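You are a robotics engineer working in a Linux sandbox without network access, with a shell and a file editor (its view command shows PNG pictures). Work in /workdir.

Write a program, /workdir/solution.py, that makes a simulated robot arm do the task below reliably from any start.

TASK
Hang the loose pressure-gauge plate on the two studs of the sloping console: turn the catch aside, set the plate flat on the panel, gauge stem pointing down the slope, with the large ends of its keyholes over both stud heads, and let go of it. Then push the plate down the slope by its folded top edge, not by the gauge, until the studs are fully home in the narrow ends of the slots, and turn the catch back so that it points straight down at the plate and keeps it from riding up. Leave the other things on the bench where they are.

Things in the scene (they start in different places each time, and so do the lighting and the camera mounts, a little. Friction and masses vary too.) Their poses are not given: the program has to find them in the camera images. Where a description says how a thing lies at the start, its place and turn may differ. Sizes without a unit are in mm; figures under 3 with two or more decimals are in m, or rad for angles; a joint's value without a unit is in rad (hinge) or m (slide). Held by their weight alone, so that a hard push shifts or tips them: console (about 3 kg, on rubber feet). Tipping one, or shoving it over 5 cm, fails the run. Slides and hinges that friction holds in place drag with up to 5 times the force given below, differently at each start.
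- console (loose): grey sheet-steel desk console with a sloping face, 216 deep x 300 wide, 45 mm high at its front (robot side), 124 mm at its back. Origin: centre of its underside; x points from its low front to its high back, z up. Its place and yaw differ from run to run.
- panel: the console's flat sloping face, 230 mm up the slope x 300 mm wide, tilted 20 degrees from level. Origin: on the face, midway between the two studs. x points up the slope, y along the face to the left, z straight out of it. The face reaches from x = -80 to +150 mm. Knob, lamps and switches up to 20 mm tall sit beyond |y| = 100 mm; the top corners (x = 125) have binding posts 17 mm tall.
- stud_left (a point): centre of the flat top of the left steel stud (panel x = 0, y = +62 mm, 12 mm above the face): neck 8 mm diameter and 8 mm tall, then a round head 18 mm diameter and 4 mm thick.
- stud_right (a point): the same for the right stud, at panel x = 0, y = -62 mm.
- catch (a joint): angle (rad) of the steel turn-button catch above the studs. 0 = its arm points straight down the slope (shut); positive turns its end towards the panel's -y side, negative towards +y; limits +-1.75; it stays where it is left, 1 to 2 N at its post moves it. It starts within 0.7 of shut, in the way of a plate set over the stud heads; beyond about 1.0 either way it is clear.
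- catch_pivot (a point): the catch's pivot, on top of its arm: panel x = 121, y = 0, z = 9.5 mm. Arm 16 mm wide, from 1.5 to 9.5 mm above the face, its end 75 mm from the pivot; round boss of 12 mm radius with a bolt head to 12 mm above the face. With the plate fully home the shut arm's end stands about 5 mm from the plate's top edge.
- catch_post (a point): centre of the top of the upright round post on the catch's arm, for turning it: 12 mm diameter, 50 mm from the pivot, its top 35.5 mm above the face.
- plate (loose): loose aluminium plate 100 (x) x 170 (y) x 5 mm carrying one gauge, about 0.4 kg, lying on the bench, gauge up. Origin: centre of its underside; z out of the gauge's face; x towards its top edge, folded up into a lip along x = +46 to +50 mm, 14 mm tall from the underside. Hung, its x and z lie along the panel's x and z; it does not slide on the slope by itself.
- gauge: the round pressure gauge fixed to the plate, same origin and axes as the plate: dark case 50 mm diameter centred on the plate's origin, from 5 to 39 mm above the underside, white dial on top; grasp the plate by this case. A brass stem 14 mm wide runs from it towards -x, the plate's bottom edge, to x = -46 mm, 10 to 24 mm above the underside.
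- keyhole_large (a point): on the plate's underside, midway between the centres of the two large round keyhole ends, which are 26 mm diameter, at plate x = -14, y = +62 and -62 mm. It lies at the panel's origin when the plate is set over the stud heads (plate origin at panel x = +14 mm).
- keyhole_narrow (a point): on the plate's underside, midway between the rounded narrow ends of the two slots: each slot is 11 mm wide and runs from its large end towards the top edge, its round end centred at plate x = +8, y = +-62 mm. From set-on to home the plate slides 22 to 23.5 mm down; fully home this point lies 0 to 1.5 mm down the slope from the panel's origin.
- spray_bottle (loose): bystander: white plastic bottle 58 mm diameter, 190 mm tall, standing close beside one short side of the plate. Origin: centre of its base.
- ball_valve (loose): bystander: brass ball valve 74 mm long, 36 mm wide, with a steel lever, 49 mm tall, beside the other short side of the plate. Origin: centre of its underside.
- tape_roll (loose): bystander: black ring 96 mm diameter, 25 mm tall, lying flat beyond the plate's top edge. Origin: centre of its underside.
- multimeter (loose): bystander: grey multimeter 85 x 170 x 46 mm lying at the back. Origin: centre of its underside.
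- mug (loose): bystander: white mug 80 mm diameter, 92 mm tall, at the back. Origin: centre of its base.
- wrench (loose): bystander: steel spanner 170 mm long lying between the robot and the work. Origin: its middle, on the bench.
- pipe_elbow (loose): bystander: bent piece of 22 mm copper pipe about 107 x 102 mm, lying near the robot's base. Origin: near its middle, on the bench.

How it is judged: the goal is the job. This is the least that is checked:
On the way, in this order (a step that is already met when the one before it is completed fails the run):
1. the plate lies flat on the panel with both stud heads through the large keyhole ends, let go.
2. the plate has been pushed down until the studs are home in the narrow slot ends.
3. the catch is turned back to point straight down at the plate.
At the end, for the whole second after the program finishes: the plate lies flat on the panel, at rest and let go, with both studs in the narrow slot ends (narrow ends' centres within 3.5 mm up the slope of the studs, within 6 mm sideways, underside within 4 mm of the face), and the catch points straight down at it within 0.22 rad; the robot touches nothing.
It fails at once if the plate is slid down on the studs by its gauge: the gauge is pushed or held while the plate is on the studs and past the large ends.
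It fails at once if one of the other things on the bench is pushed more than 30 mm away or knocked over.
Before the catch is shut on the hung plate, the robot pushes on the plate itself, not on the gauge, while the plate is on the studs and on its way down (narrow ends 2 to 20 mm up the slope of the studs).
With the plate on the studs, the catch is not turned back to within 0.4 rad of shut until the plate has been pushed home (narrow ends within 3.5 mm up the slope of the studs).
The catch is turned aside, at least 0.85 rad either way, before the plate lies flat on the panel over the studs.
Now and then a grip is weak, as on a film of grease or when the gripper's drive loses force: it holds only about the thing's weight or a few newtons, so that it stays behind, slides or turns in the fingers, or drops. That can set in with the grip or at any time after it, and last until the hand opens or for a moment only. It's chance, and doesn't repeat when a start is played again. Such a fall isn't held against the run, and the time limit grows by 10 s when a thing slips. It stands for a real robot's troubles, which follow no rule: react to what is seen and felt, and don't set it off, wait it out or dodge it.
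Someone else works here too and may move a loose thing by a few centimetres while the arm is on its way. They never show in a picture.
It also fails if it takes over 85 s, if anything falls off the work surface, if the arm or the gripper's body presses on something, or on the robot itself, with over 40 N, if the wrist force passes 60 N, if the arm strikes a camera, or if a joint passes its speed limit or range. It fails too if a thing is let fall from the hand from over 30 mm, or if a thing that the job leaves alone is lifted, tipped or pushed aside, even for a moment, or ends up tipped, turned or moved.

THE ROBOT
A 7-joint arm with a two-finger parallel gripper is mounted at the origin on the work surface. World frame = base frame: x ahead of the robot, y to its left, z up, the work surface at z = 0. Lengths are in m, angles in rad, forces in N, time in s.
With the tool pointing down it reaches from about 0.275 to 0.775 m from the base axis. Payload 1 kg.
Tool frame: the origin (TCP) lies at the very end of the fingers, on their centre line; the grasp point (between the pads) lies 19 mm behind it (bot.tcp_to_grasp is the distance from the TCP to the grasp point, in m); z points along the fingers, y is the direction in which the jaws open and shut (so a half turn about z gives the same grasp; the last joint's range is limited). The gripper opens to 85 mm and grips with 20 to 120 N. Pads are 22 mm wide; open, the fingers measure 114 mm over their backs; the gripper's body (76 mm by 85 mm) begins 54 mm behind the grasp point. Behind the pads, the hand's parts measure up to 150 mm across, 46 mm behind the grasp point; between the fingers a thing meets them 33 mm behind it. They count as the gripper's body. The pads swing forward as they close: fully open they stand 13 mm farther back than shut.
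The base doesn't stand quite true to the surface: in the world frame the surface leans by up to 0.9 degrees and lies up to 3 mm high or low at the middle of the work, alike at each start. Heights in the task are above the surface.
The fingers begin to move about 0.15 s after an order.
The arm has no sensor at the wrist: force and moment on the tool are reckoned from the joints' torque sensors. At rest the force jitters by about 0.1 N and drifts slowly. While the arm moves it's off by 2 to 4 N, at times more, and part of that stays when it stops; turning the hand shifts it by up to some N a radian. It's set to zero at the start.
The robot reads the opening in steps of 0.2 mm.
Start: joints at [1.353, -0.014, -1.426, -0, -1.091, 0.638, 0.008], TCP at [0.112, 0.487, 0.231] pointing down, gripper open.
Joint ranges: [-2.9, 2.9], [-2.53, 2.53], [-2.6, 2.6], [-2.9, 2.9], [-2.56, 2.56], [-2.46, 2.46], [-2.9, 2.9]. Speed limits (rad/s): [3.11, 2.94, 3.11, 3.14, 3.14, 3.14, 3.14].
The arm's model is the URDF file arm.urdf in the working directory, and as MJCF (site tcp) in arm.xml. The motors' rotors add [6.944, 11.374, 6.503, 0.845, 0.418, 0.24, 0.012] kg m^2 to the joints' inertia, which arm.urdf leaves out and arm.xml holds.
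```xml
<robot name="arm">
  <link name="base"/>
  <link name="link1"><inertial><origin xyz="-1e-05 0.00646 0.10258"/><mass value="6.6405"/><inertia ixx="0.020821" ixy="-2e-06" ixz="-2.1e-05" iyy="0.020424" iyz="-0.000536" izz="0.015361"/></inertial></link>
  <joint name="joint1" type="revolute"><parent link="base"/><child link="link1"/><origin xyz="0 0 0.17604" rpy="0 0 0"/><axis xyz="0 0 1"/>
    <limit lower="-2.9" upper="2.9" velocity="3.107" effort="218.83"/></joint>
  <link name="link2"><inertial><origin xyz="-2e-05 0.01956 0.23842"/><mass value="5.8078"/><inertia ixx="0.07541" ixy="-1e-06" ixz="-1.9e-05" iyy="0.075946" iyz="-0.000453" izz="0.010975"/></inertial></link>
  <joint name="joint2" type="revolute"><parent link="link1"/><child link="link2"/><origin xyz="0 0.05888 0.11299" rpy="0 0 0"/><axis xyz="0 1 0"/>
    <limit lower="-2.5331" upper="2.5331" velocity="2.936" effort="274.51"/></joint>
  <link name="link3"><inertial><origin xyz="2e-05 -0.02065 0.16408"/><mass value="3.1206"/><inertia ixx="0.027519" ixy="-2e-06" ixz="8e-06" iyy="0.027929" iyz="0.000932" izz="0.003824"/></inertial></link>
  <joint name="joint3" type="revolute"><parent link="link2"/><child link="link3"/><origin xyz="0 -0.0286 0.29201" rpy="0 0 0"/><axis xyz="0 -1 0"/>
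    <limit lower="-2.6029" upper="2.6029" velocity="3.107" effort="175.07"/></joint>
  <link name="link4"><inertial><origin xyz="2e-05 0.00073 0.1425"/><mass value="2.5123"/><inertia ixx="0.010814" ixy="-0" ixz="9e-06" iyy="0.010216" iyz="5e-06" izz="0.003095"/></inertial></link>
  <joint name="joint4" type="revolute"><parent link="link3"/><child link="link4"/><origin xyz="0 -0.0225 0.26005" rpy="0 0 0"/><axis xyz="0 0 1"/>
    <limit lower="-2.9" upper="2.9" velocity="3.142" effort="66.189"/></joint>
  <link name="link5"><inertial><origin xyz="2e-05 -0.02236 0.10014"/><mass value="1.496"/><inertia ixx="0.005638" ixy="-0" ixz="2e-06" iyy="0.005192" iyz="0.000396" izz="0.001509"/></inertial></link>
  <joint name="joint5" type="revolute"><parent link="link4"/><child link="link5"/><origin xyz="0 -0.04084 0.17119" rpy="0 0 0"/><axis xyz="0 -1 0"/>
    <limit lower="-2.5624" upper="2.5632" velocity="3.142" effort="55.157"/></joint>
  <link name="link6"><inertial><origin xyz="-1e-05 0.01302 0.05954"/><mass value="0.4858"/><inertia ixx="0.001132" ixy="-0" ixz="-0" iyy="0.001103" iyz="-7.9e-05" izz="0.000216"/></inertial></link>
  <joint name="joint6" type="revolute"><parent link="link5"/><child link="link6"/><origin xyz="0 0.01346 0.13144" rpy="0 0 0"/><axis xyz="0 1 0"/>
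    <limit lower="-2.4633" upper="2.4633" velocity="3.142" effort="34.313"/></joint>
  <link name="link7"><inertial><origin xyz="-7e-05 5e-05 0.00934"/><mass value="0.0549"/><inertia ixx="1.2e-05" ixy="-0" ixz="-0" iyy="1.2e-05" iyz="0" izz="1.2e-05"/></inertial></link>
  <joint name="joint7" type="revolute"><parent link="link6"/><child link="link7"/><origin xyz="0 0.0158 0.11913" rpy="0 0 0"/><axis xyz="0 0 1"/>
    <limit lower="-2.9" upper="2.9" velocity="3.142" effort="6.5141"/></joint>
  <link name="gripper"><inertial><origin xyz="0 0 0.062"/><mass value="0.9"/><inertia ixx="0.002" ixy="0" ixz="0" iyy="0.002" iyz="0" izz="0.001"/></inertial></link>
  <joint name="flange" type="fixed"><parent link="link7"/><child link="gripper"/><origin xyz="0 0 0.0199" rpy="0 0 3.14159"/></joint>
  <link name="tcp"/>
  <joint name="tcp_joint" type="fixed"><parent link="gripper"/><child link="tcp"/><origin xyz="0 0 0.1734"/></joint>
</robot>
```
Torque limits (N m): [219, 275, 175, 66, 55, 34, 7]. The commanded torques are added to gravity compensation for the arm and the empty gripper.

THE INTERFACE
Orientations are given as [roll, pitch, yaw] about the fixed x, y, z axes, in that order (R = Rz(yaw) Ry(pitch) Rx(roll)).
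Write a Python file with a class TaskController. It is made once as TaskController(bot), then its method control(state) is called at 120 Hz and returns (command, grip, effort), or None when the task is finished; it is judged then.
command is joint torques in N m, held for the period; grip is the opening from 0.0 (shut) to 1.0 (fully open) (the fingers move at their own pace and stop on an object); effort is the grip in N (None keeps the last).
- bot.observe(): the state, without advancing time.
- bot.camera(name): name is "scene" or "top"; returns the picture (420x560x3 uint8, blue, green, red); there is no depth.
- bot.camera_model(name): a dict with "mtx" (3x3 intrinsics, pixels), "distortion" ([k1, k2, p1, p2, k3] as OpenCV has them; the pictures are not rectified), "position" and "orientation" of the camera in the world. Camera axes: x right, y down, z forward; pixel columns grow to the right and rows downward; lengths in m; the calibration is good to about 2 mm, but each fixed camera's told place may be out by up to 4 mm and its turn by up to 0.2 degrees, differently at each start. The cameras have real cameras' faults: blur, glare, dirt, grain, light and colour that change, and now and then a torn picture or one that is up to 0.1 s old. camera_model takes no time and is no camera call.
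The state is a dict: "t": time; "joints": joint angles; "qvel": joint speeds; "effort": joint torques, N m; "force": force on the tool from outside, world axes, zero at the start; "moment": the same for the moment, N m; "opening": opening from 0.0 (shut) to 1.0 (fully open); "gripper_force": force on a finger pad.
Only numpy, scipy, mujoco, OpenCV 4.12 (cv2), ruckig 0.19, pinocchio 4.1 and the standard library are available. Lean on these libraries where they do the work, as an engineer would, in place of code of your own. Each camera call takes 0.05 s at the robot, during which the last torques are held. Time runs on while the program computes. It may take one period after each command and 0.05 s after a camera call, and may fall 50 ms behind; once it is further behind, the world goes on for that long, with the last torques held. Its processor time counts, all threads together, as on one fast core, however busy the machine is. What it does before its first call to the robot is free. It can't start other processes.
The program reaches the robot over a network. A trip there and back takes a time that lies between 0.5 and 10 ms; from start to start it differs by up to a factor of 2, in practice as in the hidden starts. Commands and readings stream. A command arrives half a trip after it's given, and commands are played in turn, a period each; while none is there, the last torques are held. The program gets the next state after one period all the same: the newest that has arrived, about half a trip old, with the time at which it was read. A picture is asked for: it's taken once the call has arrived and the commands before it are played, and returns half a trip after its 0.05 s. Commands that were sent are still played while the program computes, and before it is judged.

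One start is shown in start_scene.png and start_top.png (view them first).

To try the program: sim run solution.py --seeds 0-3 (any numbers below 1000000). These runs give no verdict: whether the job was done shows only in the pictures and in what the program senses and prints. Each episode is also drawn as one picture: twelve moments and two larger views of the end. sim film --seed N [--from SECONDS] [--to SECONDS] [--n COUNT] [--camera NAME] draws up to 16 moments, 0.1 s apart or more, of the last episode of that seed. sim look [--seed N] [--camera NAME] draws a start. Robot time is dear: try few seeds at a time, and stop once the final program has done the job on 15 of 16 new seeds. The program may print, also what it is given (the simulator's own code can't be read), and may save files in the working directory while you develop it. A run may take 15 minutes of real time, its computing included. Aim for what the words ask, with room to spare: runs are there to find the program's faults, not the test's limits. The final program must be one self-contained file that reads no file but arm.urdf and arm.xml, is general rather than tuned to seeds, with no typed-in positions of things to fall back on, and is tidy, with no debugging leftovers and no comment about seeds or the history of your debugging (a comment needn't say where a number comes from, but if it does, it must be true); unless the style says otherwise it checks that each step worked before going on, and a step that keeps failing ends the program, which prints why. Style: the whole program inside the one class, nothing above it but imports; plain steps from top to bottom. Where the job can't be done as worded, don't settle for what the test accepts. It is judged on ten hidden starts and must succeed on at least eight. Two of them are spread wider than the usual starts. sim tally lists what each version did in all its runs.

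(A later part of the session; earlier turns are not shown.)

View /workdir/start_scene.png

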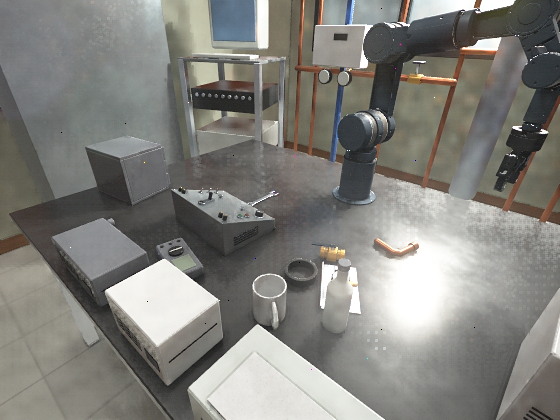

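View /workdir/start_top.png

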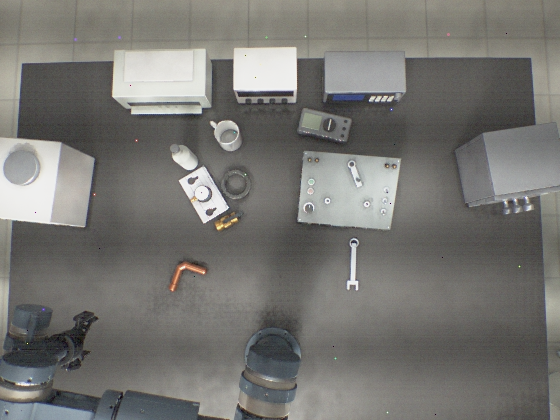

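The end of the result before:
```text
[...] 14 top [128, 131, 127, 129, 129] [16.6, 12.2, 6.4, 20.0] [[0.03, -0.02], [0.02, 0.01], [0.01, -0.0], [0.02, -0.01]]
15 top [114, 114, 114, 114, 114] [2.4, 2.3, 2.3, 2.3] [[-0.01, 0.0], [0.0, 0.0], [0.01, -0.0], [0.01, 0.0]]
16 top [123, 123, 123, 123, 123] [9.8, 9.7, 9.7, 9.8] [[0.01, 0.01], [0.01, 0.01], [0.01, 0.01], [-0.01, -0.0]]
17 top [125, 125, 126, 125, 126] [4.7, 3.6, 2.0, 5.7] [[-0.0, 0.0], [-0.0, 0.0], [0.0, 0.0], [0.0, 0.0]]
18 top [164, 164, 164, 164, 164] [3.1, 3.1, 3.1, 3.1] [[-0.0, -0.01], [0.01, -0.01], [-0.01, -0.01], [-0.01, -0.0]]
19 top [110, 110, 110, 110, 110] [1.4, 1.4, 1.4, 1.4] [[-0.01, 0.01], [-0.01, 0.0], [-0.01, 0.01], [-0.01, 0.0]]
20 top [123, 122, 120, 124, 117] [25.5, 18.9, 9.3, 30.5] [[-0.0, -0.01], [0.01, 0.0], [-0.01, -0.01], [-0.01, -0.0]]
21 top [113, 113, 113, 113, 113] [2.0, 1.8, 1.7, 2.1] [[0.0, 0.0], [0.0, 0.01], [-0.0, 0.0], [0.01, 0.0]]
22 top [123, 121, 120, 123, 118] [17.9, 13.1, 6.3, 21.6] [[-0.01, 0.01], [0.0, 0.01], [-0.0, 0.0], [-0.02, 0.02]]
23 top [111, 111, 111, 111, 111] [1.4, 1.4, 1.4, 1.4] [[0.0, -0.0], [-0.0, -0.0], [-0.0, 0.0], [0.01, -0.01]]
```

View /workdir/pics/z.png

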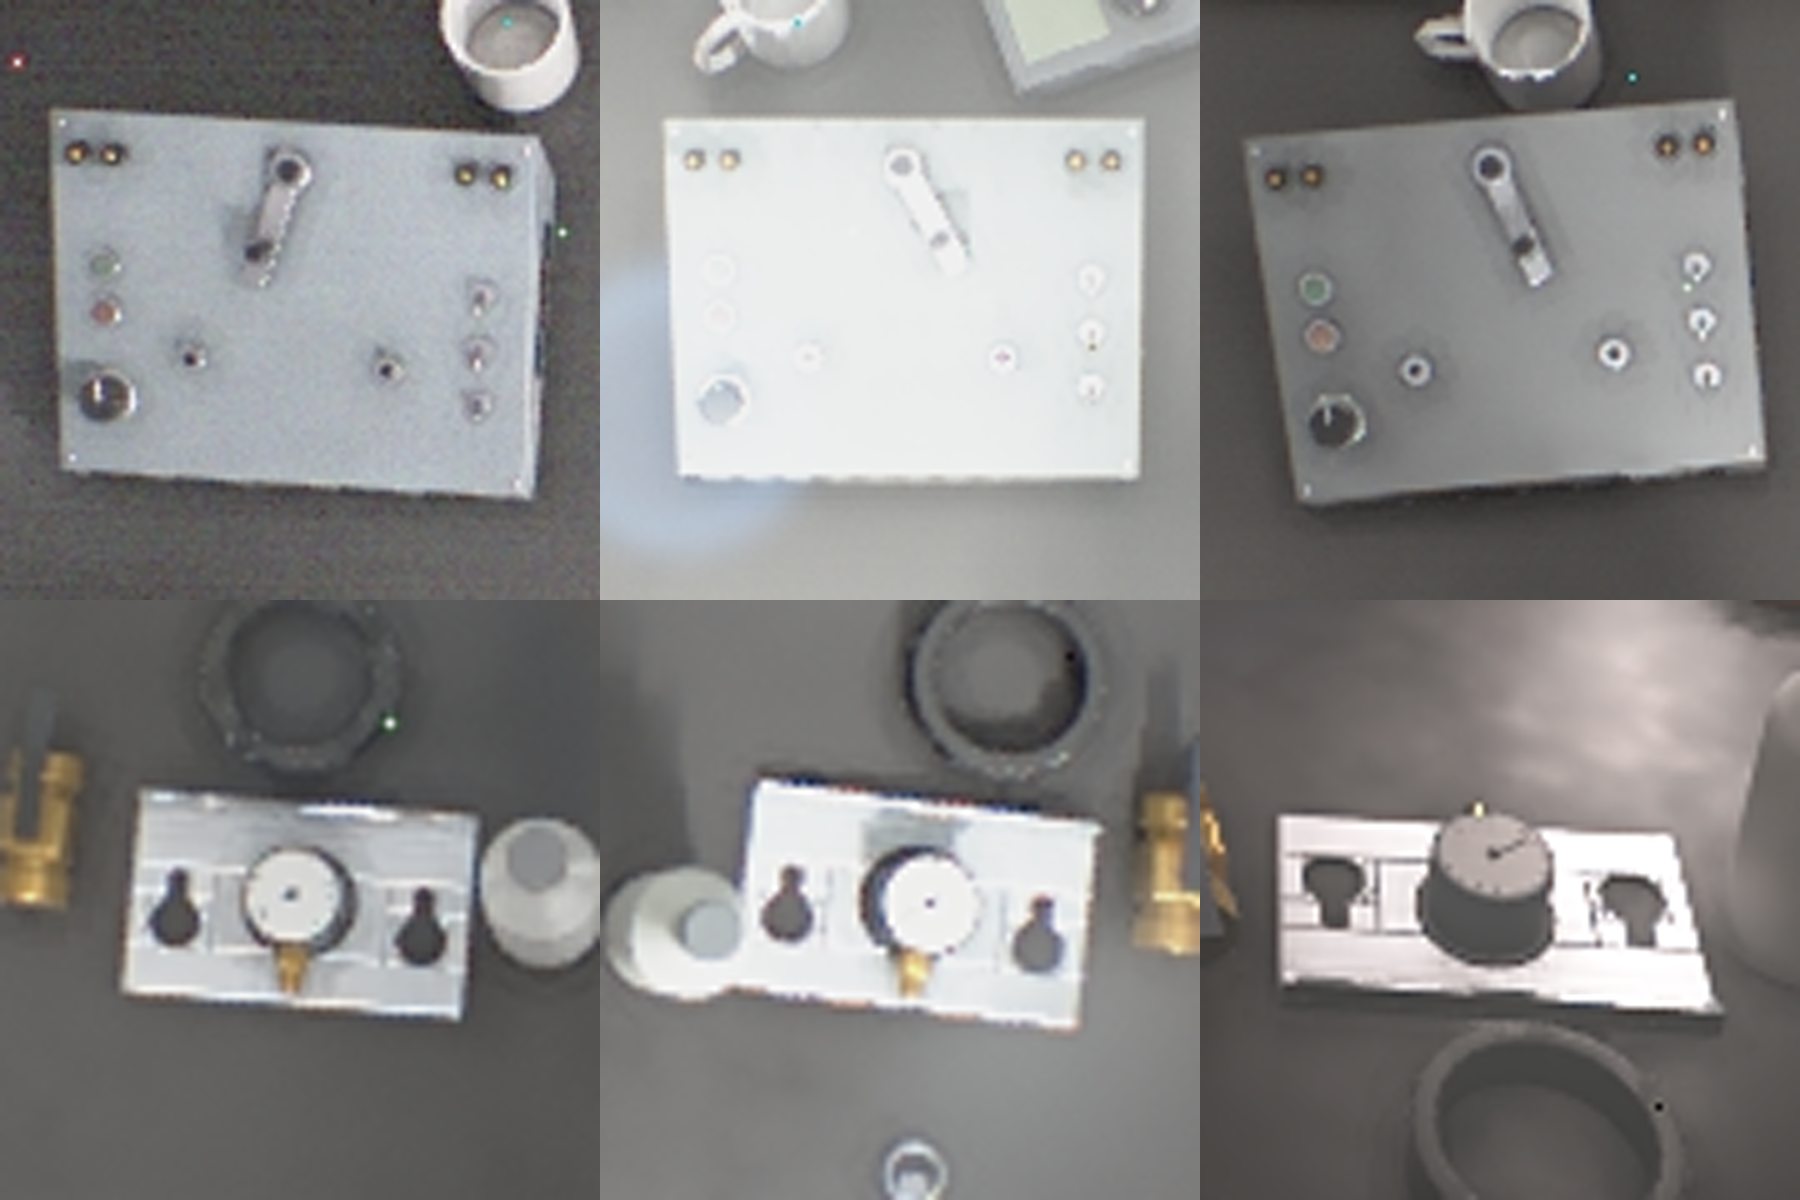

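```bash
cd /workdir; cat > vis.py <<'E'
import cv2
import numpy as np
from scipy.spatial.transform import Rotation
class V:
    SLOPE = np.radians(20.0)
    PANEL_HEIGHT = 0.045 + 0.080 * np.sin(SLOPE)
    @staticmethod
    def pose(x=0.0, y=0.0, z=0.0, rx=0.0, ry=0.0, rz=0.0):
        """A 4x4 transform from a shift and a rotation vector."""
        T = np.eye(4)
        T[:3, :3] = cv2.Rodrigues(np.array([rx, ry, rz], float))[0]
        T[:3, 3] = x, y, z
        return T
    @staticmethod
    def apply(T, points):
        return np.asarray(points) @ T[:3, :3].T + T[:3, 3]
    @staticmethod
    def line(a, b, n):
        a, b = np.array(a) / 1000, np.array(b) / 1000
        points = a + np.linspace(0.05, 0.95, n)[:, None] * (b - a)
        return np.hstack([points, np.tile((b - a) / np.linalg.norm(b - a), (n, 1))])
    @staticmethod
    def arc(centre, radius, start, end, n):
        a = start + (np.arange(n) + 0.5) / n * (end - start)
        points = (np.array(centre) + radius * np.c_[np.cos(a), np.sin(a), 0 * a]) / 1000
        return np.hstack([points, np.sign(end - start) * np.c_[-np.sin(a), np.cos(a), 0 * a]])
    def __init__(s):
        line,arc=s.line,s.arc
        s.face=np.vstack([line((-80,-150,0),(150,-150,0),24),line((150,-150,0),(150,150,0),30),line((150,150,0),(-80,150,0),24),line((-80,150,0),(-80,-150,0),30)])
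        e=[line((-50,-85,5),(46,-85,5),12),line((50,-85,10),(50,85,10),20),line((46,85,5),(-50,85,5),12),line((-50,85,5),(-50,-85,5),20)]
        for y in(-62,62):
            e+=[arc((-14,y,4),13,5.7,0.58,14),line((0,y+5.5,4),(8,y+5.5,4),2),line((8,y-5.5,4),(0,y-5.5,4),2),arc((8,y,4),5.5,1.2,-1.2,2)]
        s.plate=np.vstack(e)
        s.catch=np.vstack([line((-75,-8,9.5),(-12,-8,9.5),14),line((-12,8,9.5),(-75,8,9.5),14),line((-75,6,9.5),(-75,-6,9.5),3)])
        s.c2p=s.pose(z=s.PANEL_HEIGHT,ry=-s.SLOPE)
    def view(s,m,ims):
        st=np.sort(np.array([cv2.cvtColor(i,cv2.COLOR_BGR2GRAY) for i in ims]),0)
        g=st[1:-1].mean(0,dtype=np.float32)
        mx,my=cv2.initUndistortRectifyMap(m['mtx'],m['distortion'],None,m['mtx'],(560,420),cv2.CV_32FC1)
        g=cv2.remap(g,mx,my,cv2.INTER_CUBIC)
        R=Rotation.from_euler('xyz',m['orientation']).as_matrix()
        return dict(grey=g,P=m['mtx']@np.c_[R.T,-R.T@m['position']],eye=m['position'],bgr=cv2.remap(np.mean(ims,0).astype('u1'),mx,my,1))
    @staticmethod
    def project(view,pts):
        h=pts@view['P'][:,:3].T+view['P'][:,3]
        return h[...,:2]/h[...,2:]
    @staticmethod
    def sample(im,uv):
        return cv2.remap(im,uv.astype(np.float32),None,cv2.INTER_LINEAR,borderMode=cv2.BORDER_REPLICATE)
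    def outline(s,view,T,edges):
        uv=s.project(view,s.apply(T,edges[:,:3]))
        t=s.project(view,s.apply(T,edges[:,:3]+1e-3*edges[:,3:]))-uv
        n=np.c_[t[:,1],-t[:,0]]
        return uv,n/np.linalg.norm(n,axis=1,keepdims=True)
    def slopes(s,view,blur,floor):
        g=cv2.GaussianBlur(view['grey'],(0,0),blur)
        gx,gy=cv2.Sobel(g,-1,1,0,scale=1/8),cv2.Sobel(g,-1,0,1,scale=1/8)
        m=cv2.magnitude(gx,gy)+floor
        return cv2.merge([gx/m,gy/m])
    def search(s,view,edges,base,mount,xs,ys,yaws,keep=6):
        f=s.slopes(view,1.3,2.0)
        grid=np.array([(x,y,0) for x in xs for y in ys])
        G=(grid@(view['P'][:,:3]@base[:3,:3]).T).astype('f4')
        found=[]
        for yaw in yaws:
            T=base@s.pose(rz=yaw)@mount
            _,n=s.outline(view,base@s.pose(*grid.mean(0),rz=yaw)@mount,edges)
            h=s.apply(view['P'],s.apply(T,edges[:,:3])).astype('f4')
            w=G[:,2:]+h[:,2]
            g=cv2.remap(f,(G[:,:1]+h[:,0])/w,(G[:,1:2]+h[:,1])/w,cv2.INTER_NEAREST)
            sc=g.reshape(len(G),-1)@n.astype('f4').ravel()/len(n)
            i=sc.argmax(); found.append((sc[i],base@s.pose(*grid[i],rz=yaw)))
        found.sort(key=lambda c:-c[0])
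        return found[:keep]
    def refine(s,view,edges,T,mount,free=(0,1,5)):
        for reach in (4,3,2,2):
            uv,n=s.outline(view,T@mount,edges)
            st=np.arange(-reach-0.75,reach+0.76,0.25)
            pr=s.sample(view['grey'],uv[:,None]+st[:,None]*n[:,None])
            rise=pr[:,6:]-pr[:,:-6]; st=st[3:-3]
            k=(rise*np.exp(-0.5*(st/reach)**2)).argmax(1); peak=rise[np.arange(len(k)),k]
            w=np.clip(rise-0.5*peak[:,None],0,None)*(abs(st-st[k][:,None])<=1.25)+1e-9
            off=(w*st).sum(1)/w.sum(1)
            q=np.clip(peak/12,0,1)
            J=[]
            for i in free:
                d=np.zeros(6);d[i]=1e-4
                J.append(((s.project(view,s.apply(T@s.pose(*d)@mount,edges[:,:3]))-uv)*n).sum(1)/1e-4)
            J=np.array(J).T; w=q
            for _ in range(6):
                x=np.linalg.lstsq(J*w[:,None],off*w,rcond=None)[0]
                r=off-J@x; w=q/np.sqrt(1+(r/0.6)**4)
            d=np.zeros(6);d[list(free)]=x;T=T@s.pose(*d)
        s.r=r
        return float(np.mean(q*(abs(r)<0.8))),T
E
cat > tv.py <<'E'
from vis import *
import pickle,time
cv2.setNumThreads(1)
s=V();I=np.eye(4);out=[]
f=lambda T:np.round([T[0,3]*1e3,T[1,3]*1e3,T[2,3]*1e3,np.degrees(np.arctan2(T[1,0],T[0,0]))],1)
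for k in range(24):
    d=pickle.load(open(f'data/s{k}.pkl','rb'));t=time.process_time()
    v=s.view(d['m']['top'],d['im']['top'])
    xs,ys=np.arange(.22,.8,.009),np.arange(-.5,.5,.009)
    c=s.search(v,s.face[::2],I,s.c2p,xs,ys,np.arange(-1,1.01,.06))
    C=sorted([s.refine(v,s.face,T,s.c2p) for _,T in c],key=lambda a:-a[0])
    p=s.search(v,s.plate[::2],I,I,xs,ys,np.arange(0,6.28,.1))
    P=sorted([s.refine(v,s.plate,T,I) for _,T in p],key=lambda a:-a[0])
    flip=s.refine(v,s.plate,P[0][1]@s.pose(rz=np.pi),I)[0]
    t=time.process_time()-t
    pan=C[0][1]@s.c2p
    fl=s.slopes(v,0.6,6.);A=np.arange(-1.8,1.8,.02);sc=[]
    for a in A:
        uv,n=s.outline(v,pan@s.pose(x=.121,rz=a),s.catch); sc.append(abs((s.sample(fl,uv[None])[0]*n).sum(1)).mean())
    sc=np.array(sc);a=A[sc.argmax()]
    s.refine(v,s.face,C[0][1],s.c2p);rr=np.round([np.median(x) for x in np.split(s.r,[24,54,78])],2)
    print(k,'%.2fs con %.2f %.2f'%(t,c[0][0],C[0][0]),f(C[0][1]),rr,'pl %.2f %.2f flip %.2f'%(p[0][0],P[0][0],flip),f(P[0][1]),'catch %.2f %.2f %.2f'%(a,sc.max(),sc[abs(A-a)>.15].max()))
    im=cv2.resize(v['bgr'],None,fx=3,fy=3,interpolation=2)
    for T,e in((pan,s.face),(P[0][1],s.plate),(pan@s.pose(x=.121,rz=a),s.catch)):
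        for u in s.outline(v,T,e)[0]: cv2.circle(im,tuple(np.round(u*3+1).astype(int)),1,(0,0,255),-1)
    g=lambda T,w:cv2.getRectSubPix(im,(w,290),tuple(np.round(s.project(v,T[:3,3])*3)))
    out.append(np.hstack([g(pan@s.pose(x=.035),330),g(P[0][1],190)]))
cv2.imwrite('pics/z.png',np.vstack([np.hstack(out[i:i+4]) for i in range(0,24,4)]))
E
OMP_NUM_THREADS=1 python3 tv.py
```

View /workdir/pics/z.png

```text
0 0.33s con 0.85 1.00 [444.5 206.9   0.  -11.1] [-0.03  0.03  0.03  0.04] pl 0.90 1.00 flip 0.66 [ 513.  -258.7    0.    41.2] catch 0.62 0.39 0.37
1 0.31s con 0.86 0.87 [ 479.8 -208.4    0.    10.3] [-0.24 -0.1  -0.92 -0.07] pl 0.83 0.97 flip 0.63 [469.8 298.2   0.   -2.9] catch 0.04 0.59 0.44
2 0.30s con 0.92 1.00 [536.5 167.    0.   -9.1] [-0.12 -0.26 -0.11 -0.33] pl 0.88 0.99 flip 0.48 [ 585.3 -284.1    0.   -61.6] catch 0.12 0.53 0.44
3 0.30s con 0.89 0.94 [ 439.4 -280.3    0.     1.9] [-0.34 -0.29 -0.61 -0.21] pl 0.90 1.00 flip 0.65 [582.7 146.1   0.  -41.7] catch 0.32 0.66 0.44
4 0.29s con 0.89 1.00 [578.4  80.6   0.   -9.6] [ 0.15 -0.16  0.11 -0.22] pl 0.90 0.98 flip 0.47 [ 499.9 -351.4    0.   -62.1] catch 0.20 0.50 0.38
5 0.29s con 0.87 0.89 [ 461.  -335.7    0.    -4.9] [-0.21 -0.33 -0.83 -0.36] pl 0.89 1.00 flip 0.66 [500.5 275.7   0.  -54.4] catch -0.26 0.54 0.42
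6 0.30s con 0.90 0.90 [519.  232.6   0.   -2.5] [-0.68 -0.2  -0.1  -0.25] pl 0.89 1.00 flip 0.53 [ 488.9 -235.3    0.   -13.2] catch -0.42 0.51 0.42
7 0.31s con 0.92 0.93 [ 487.6 -227.3    0.    -6.1] [-0.24 -0.26 -0.26 -0.6 ] pl 0.84 1.00 flip 0.47 [568.6 268.7   0.   34.1] catch -0.70 0.67 0.43
8 0.30s con 0.86 0.96 [547.  168.9   0.    6.6] [ 0.03 -0.17 -0.02 -0.24] pl 0.85 0.98 flip 0.45 [ 458.6 -303.9    0.   -24.3] catch 0.30 0.65 0.42
9 0.30s con 0.89 0.84 [ 469.8 -304.8    0.     6.3] [-0.3  -0.34 -1.19 -0.28] pl 0.87 0.99 flip 0.45 [466.8 275.9   0.   80.4] catch 0.64 0.58 0.46
10 0.31s con 0.88 1.00 [494.9 200.8   0.   -8.1] [ 0.09 -0.05  0.05 -0.01] pl 0.89 1.00 flip 0.65 [ 515.5 -314.4    0.    47.5] catch -0.36 0.50 0.34
11 0.31s con 0.85 0.92 [ 5.232e+02  5.460e+01  0.000e+00 -4.000e-01] [-0.09 -0.28 -0.06 -0.64] pl 0.87 1.00 flip 0.46 [ 518.1 -263.3    0.   -75.6] catch 0.50 0.44 0.27
12 0.31s con 0.90 0.98 [ 506.2 -231.     0.    -7.5] [-0.27 -0.38 -0.35 -0.46] pl 0.87 1.00 flip 0.67 [575.7 316.9   0.  -39. ] catch 0.62 0.58 0.39
13 0.30s con 0.89 1.00 [ 524.6 -208.2    0.    -5.4] [-0.33 -0.32 -0.35 -0.38] pl 0.84 1.00 flip 0.67 [456.5 232.5   0.  -54.3] catch -0.26 0.65 0.44
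14 0.37s con 0.88 0.92 [ 538.1 -217.5    0.     8.5] [-0.33 -0.29 -0.69 -0.35] pl 0.90 1.00 flip 0.46 [622.9 220.8   0.   23.7] catch -0.48 0.63 0.46
15 0.32s con 0.91 0.99 [394.2 281.6   0.  -10.4] [0.34 0.26 0.25 0.24] pl 0.84 0.99 flip 0.67 [ 432.7 -260.8    0.   -28.5] catch -0.42 0.62 0.38
16 0.33s con 0.87 0.82 [ 452.5 -402.     0.    -3.6] [-0.42 -0.3  -0.84 -0.48] pl 0.87 1.00 flip 0.61 [539.1  78.    0.   23.9] catch 0.56 0.61 0.45
17 0.30s con 0.92 0.99 [475.2 195.7   0.   -2.8] [-0.13 -0.11 -0.08 -0.11] pl 0.90 0.98 flip 0.56 [ 383.5 -304.2    0.    -5.9] catch -0.60 0.45 0.44
18 0.34s con 0.90 0.80 [ 457.6 -318.     0.    -9.5] [-0.16 -0.22 -1.16 -0.28] pl 0.83 0.96 flip 0.44 [498.6 242.1   0.   22.9] catch -0.48 0.42 0.34
19 0.30s con 0.91 1.00 [ 386.1 -340.8    0.    -9.8] [-0.18 -0.02 -0.2  -0.03] pl 0.81 1.00 flip 0.67 [530.3 116.4   0.   -4.2] catch 0.48 0.67 0.44
20 0.33s con 0.92 0.92 [ 4.353e+02 -3.220e+02  0.000e+00  4.000e-01] [-0.37 -0.32 -0.73 -0.28] pl 0.88 1.00 flip 0.67 [423.5 163.7   0.   73.8] catch -0.48 0.63 0.45
21 0.30s con 0.92 1.00 [461.3 119.3   0.   -9.4] [ 0.03 -0.02  0.02 -0.04] pl 0.90 1.00 flip 0.59 [ 497.4 -217.7    0.   -61.3] catch -0.46 0.69 0.43
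22 0.31s con 0.93 0.97 [ 516.9 -226.5    0.     3.3] [-0.41 -0.64 -0.42 -0.5 ] pl 0.87 1.00 flip 0.46 [573.9 215.5   0.   66.5] catch -0.60 0.67 0.42
23 0.33s con 0.88 1.00 [522.1 293.8   0.   -8.9] [ 0.13 -0.02  0.1  -0.06] pl 0.89 0.98 flip 0.46 [ 469.7 -304.8    0.   -53. ] catch -0.02 0.47 0.36
```

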